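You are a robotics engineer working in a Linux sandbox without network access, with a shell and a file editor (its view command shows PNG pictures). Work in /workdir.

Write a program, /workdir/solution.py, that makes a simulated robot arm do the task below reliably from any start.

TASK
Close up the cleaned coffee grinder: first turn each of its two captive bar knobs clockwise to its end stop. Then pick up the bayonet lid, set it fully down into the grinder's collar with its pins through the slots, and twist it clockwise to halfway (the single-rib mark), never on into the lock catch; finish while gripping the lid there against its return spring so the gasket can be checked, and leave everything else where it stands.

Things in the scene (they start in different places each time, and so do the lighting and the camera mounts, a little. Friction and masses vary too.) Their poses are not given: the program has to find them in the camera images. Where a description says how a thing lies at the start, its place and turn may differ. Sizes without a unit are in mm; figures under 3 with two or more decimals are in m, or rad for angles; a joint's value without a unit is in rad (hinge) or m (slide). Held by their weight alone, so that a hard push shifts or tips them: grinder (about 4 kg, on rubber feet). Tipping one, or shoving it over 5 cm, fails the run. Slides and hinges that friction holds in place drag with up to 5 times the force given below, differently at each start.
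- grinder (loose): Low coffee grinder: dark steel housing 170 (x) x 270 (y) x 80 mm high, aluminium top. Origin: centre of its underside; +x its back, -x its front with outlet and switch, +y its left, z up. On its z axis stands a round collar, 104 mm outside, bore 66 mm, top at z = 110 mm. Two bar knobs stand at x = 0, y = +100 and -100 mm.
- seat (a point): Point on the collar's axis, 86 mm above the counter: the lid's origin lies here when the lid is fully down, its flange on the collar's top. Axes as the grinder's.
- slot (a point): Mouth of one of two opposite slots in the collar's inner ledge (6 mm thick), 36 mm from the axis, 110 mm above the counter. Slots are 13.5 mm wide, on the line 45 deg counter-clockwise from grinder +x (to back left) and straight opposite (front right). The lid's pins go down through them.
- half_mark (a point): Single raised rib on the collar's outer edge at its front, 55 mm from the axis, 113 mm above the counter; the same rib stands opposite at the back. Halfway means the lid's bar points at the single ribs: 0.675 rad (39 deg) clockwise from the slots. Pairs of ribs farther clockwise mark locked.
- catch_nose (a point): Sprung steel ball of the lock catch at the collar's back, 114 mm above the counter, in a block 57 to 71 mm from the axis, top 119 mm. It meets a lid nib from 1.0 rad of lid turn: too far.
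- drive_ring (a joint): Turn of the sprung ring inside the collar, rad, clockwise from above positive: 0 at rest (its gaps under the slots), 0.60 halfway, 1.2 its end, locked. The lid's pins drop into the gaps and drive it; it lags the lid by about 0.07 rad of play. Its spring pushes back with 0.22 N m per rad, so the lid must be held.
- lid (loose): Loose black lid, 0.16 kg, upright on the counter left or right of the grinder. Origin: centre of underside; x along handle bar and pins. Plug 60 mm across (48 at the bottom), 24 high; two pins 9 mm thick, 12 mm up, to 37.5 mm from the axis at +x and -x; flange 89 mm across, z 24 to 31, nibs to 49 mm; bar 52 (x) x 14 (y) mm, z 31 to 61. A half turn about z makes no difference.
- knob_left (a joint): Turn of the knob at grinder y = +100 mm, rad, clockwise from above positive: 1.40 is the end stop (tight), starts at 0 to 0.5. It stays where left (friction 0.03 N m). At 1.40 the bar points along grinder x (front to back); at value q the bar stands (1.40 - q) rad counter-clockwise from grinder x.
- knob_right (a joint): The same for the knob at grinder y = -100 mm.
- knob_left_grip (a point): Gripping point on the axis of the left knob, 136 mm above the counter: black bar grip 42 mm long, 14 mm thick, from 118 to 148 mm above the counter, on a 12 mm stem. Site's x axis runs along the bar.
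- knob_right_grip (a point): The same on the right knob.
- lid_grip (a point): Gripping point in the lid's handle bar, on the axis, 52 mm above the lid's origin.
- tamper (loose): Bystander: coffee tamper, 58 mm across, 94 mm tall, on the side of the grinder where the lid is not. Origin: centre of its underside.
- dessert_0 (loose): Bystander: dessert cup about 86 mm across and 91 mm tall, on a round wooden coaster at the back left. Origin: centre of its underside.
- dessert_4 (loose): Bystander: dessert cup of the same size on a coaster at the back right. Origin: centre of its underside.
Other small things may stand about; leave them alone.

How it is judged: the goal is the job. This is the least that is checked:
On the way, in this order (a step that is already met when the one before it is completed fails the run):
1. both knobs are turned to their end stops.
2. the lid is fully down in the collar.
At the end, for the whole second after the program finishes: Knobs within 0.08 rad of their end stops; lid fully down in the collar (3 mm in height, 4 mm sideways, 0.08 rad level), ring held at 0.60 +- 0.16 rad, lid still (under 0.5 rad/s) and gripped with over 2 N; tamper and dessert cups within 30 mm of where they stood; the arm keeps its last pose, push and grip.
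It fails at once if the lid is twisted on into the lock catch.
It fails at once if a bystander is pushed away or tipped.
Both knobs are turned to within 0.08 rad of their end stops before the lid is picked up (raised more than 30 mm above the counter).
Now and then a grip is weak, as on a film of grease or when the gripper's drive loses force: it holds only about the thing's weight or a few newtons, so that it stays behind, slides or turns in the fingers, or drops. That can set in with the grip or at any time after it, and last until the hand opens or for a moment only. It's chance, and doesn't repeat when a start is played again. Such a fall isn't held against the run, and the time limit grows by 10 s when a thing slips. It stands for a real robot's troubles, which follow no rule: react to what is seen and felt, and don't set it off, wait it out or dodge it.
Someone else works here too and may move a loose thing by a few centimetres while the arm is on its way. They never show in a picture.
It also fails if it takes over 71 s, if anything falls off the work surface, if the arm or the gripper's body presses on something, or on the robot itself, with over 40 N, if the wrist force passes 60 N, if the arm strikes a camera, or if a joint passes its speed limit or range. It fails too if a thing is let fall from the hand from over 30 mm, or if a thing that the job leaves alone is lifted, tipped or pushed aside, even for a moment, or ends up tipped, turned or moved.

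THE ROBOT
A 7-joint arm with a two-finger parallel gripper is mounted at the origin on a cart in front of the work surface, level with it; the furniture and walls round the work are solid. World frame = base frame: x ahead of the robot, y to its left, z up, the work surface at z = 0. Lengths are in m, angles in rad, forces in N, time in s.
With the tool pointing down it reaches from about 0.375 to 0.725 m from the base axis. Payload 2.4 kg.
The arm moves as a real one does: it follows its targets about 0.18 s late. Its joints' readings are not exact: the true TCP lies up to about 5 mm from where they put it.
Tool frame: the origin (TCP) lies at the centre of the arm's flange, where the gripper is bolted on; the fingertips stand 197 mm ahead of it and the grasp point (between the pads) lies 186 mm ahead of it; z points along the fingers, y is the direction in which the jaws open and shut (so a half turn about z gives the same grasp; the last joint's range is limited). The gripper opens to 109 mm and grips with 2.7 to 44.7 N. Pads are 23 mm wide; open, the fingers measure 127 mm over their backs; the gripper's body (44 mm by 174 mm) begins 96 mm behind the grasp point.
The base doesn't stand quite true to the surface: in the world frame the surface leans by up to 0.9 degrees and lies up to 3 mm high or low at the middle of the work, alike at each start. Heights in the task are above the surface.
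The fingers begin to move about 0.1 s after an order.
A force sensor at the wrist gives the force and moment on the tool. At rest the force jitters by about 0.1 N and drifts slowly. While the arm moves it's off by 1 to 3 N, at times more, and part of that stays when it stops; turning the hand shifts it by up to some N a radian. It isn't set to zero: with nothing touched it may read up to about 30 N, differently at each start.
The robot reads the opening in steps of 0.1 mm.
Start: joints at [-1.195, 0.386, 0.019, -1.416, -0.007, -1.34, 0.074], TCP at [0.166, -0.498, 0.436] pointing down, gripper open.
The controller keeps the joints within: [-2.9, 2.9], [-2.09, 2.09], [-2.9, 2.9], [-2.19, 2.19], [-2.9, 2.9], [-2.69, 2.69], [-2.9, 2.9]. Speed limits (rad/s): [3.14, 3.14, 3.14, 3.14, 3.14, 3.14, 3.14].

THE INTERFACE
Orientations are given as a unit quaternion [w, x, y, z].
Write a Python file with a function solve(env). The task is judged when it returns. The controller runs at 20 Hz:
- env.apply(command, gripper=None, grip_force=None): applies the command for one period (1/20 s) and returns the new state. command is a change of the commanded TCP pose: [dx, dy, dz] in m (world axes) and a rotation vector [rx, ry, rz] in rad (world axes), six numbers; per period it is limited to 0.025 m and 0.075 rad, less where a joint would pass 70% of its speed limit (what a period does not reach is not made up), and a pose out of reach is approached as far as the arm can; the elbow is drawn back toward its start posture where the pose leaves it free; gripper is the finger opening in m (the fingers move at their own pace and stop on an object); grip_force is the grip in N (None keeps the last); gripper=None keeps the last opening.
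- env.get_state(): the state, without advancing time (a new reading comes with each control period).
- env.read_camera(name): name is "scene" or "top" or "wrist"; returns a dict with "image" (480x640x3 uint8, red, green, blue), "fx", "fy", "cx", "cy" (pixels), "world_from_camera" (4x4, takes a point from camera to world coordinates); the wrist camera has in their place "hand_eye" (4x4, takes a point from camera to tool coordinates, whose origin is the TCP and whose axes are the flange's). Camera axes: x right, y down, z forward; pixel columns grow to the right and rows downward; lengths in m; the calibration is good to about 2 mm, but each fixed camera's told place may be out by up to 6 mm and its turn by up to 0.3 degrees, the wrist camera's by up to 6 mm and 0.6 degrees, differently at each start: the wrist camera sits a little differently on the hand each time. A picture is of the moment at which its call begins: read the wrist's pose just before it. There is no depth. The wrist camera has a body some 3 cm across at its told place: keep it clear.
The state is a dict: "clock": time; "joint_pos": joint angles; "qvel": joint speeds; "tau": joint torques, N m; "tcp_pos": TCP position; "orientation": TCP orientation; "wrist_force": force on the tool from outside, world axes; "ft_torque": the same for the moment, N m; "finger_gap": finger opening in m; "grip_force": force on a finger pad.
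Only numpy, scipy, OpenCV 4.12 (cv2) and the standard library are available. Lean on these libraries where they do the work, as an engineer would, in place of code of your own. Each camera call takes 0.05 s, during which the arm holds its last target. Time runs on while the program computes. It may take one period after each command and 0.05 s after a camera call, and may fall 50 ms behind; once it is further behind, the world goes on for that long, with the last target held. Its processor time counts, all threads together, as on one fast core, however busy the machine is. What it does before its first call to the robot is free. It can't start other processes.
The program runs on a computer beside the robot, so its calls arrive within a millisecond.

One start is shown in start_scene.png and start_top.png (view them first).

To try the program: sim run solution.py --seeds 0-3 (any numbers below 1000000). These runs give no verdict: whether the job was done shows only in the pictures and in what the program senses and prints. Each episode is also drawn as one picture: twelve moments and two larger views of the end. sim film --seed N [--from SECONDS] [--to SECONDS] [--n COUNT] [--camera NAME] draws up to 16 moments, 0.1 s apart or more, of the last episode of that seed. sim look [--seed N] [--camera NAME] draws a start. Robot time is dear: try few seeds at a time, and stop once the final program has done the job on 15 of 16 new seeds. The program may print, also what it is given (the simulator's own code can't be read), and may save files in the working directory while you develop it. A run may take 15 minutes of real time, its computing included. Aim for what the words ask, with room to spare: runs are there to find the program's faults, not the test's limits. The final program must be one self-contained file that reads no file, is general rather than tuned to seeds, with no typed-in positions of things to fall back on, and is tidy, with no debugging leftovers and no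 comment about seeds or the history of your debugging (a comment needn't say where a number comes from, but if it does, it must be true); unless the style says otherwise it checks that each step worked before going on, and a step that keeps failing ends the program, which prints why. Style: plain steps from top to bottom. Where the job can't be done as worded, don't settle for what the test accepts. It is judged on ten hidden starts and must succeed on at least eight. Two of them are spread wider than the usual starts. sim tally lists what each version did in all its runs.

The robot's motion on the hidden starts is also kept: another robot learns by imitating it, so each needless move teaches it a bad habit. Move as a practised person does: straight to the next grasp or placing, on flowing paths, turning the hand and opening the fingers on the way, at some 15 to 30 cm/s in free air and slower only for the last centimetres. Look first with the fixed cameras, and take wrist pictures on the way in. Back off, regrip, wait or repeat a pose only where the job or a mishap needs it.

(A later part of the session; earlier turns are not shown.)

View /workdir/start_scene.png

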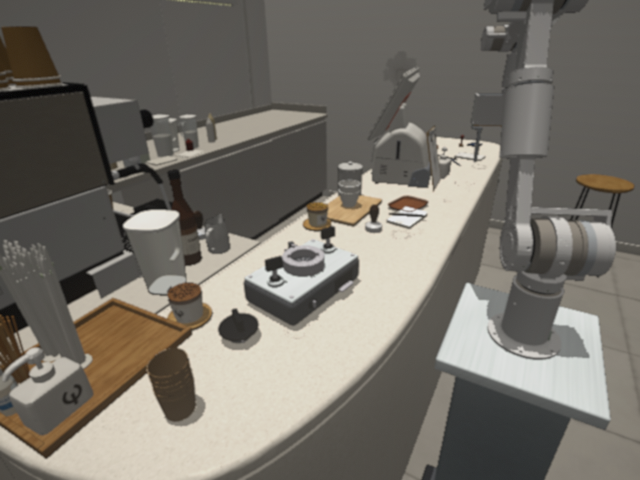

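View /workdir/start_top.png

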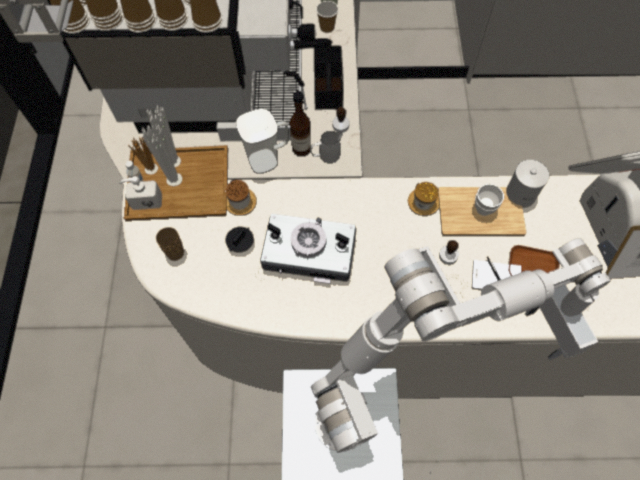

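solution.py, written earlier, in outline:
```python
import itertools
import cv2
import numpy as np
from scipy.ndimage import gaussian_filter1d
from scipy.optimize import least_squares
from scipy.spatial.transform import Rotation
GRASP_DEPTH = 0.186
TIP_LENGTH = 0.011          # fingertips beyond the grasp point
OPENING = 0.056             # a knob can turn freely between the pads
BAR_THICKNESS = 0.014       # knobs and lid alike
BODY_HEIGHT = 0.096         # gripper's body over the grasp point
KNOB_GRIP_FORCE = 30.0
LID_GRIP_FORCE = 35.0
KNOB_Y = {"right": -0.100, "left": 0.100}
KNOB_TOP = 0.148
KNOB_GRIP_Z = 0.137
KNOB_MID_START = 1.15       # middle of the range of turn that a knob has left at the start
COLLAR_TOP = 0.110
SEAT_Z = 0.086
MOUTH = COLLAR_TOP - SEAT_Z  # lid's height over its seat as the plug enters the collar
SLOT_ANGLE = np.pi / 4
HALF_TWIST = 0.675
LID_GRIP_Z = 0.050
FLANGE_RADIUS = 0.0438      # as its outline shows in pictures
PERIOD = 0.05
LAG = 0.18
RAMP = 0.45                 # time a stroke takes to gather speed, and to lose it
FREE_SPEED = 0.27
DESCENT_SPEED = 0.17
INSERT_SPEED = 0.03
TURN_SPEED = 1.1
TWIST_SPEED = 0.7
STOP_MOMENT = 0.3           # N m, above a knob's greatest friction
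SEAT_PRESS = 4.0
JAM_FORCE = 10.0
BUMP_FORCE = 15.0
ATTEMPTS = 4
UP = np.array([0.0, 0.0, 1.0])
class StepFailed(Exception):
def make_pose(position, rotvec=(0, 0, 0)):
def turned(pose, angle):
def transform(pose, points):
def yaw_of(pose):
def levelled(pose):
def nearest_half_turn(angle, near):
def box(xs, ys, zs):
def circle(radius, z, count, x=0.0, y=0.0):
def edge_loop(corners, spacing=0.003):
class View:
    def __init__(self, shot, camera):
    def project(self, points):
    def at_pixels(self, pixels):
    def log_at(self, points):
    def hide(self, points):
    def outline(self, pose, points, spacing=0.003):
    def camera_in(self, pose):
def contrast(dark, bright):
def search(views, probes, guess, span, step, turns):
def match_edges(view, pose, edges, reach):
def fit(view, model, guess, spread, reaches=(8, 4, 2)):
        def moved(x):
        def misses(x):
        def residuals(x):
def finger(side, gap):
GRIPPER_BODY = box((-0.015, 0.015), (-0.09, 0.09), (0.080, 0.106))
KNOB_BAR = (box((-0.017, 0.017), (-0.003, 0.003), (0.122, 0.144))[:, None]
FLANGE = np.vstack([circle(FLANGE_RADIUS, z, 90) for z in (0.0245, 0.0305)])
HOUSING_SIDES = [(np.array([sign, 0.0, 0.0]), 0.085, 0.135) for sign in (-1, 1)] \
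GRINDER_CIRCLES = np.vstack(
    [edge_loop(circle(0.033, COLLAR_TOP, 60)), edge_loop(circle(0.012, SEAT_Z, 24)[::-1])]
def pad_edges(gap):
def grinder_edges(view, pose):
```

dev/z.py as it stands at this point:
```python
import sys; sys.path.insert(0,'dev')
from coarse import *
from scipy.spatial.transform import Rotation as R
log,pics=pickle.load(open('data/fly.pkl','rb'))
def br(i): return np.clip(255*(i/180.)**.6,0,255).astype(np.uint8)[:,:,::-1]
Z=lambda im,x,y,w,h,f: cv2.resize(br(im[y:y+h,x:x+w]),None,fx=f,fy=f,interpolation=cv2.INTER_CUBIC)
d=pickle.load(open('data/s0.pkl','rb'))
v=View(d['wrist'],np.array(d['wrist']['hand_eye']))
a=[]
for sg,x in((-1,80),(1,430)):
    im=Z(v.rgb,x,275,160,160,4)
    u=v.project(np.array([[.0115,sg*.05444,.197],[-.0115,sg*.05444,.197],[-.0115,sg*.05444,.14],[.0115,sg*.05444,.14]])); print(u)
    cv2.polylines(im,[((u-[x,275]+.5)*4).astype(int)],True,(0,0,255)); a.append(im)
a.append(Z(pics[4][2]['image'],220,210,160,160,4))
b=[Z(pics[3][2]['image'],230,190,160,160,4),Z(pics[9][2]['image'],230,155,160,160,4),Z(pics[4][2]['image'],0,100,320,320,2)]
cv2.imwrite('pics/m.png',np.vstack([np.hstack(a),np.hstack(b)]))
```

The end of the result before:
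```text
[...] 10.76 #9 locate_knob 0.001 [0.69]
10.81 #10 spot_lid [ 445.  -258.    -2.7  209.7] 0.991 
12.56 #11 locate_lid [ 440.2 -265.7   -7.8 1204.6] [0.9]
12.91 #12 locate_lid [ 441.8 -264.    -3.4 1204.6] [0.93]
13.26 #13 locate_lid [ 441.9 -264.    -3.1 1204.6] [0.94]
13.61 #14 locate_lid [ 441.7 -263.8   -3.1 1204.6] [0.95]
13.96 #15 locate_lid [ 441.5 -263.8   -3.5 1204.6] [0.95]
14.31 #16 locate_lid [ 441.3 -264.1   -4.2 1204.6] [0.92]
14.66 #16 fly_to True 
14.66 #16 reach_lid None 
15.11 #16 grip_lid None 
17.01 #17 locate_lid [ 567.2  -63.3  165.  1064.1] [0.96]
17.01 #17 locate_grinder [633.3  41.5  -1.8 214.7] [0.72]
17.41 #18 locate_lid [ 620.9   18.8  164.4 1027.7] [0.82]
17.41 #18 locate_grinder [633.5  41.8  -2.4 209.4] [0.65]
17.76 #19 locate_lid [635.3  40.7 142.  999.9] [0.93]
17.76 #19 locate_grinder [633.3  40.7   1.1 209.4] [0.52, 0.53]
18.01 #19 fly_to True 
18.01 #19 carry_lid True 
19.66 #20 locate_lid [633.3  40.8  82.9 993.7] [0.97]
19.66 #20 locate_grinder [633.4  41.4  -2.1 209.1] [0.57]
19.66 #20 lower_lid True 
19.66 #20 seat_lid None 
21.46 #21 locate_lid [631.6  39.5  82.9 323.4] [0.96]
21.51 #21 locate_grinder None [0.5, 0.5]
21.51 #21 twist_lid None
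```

```bash
cd /workdir; cat > dev/ov.py <<'E'
import sys,pickle,re; sys.path.insert(0,'.')
from solution import *
def load(tag):
    ev,log,pics=pickle.load(open(f'data/run_{tag}.pkl','rb'))
    W=[(i,s,p) for i,(n,s,p) in enumerate(pics) if n=='wrist']
    H=max((calibrate_wrist(p,s['finger_gap']) for i,s,p in W[:8] if s['finger_gap']>.05),key=lambda r:r[1])[0]
    G=np.array([np.array(m.group(1).split(),float) for e in ev if (m:=re.search(r'locate_grinder \[(.*?)\]',e))])/1e3
    g=np.median(G,0); return ev,log,pics,H,make_pose(g[:3],g[3]*UP)
def wview(pic,H):
    _,s,shot=pic
    hand=make_pose(s['tcp_pos'],Rotation.from_quat(s['orientation'],scalar_first=True).as_rotvec())
    v=View(shot,hand@H); gap=s['finger_gap']
    for b in(finger(-1,gap),finger(1,gap),GRIPPER_BODY): v.hide(transform(hand,b))
    if gap<.016: v.hide(transform(hand,circle(.05,.208,24)))
    return v,hand
def draw(im,v,pose,model):
    e=model(v,pose); u=v.project(transform(pose,e.mean(1))); u=u[np.isfinite(v.at_pixels(u))]
    for p in u: cv2.circle(im,tuple(p.round().astype(int)),1,(0,0,255),-1)
    P,n,px,*_=match_edges(v,pose,e,2); ok=np.abs(((v.project(transform(pose,P))-px)*n).sum(1))<1
    for p in px[ok]: cv2.circle(im,tuple(p.round().astype(int)),1,(0,255,0),-1)
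if __name__=='__main__':
    out=[]
    for a in sys.argv[1:]:
        tag,idx=a.split(':'); ev,log,pics,H,g=load(tag)
        for i in map(int,idx.split(',')):
            v,hand=wview(pics[i],H); im=cv2.convertScaleAbs(pics[i][2]['image'][:,:,::-1],alpha=1.5)
            pose,q=fit(v,grinder_edges,g,np.array([0.01, 0.01, 0.003, 0.001, 0.001, 0.05])); draw(im,v,pose,grinder_edges)
            if pics[i][1]['finger_gap']>.05: draw(im,View(pics[i][2],H),np.eye(4),pad_edges(pics[i][1]['finger_gap']))
            cv2.putText(im,f'{tag}#{i} {q:.2f}',(5,470),0,.7,(0,255,255),2); out.append(im)
    while len(out)%3: out.append(out[0]*0)
    cv2.imwrite('pics/m.png',np.vstack([np.hstack(out[i:i+3]) for i in range(0,len(out),3)]))
E
python3 dev/ov.py 11:2,3,7,9,20,24 2:3 14:19,21
```

View /workdir/pics/m.png

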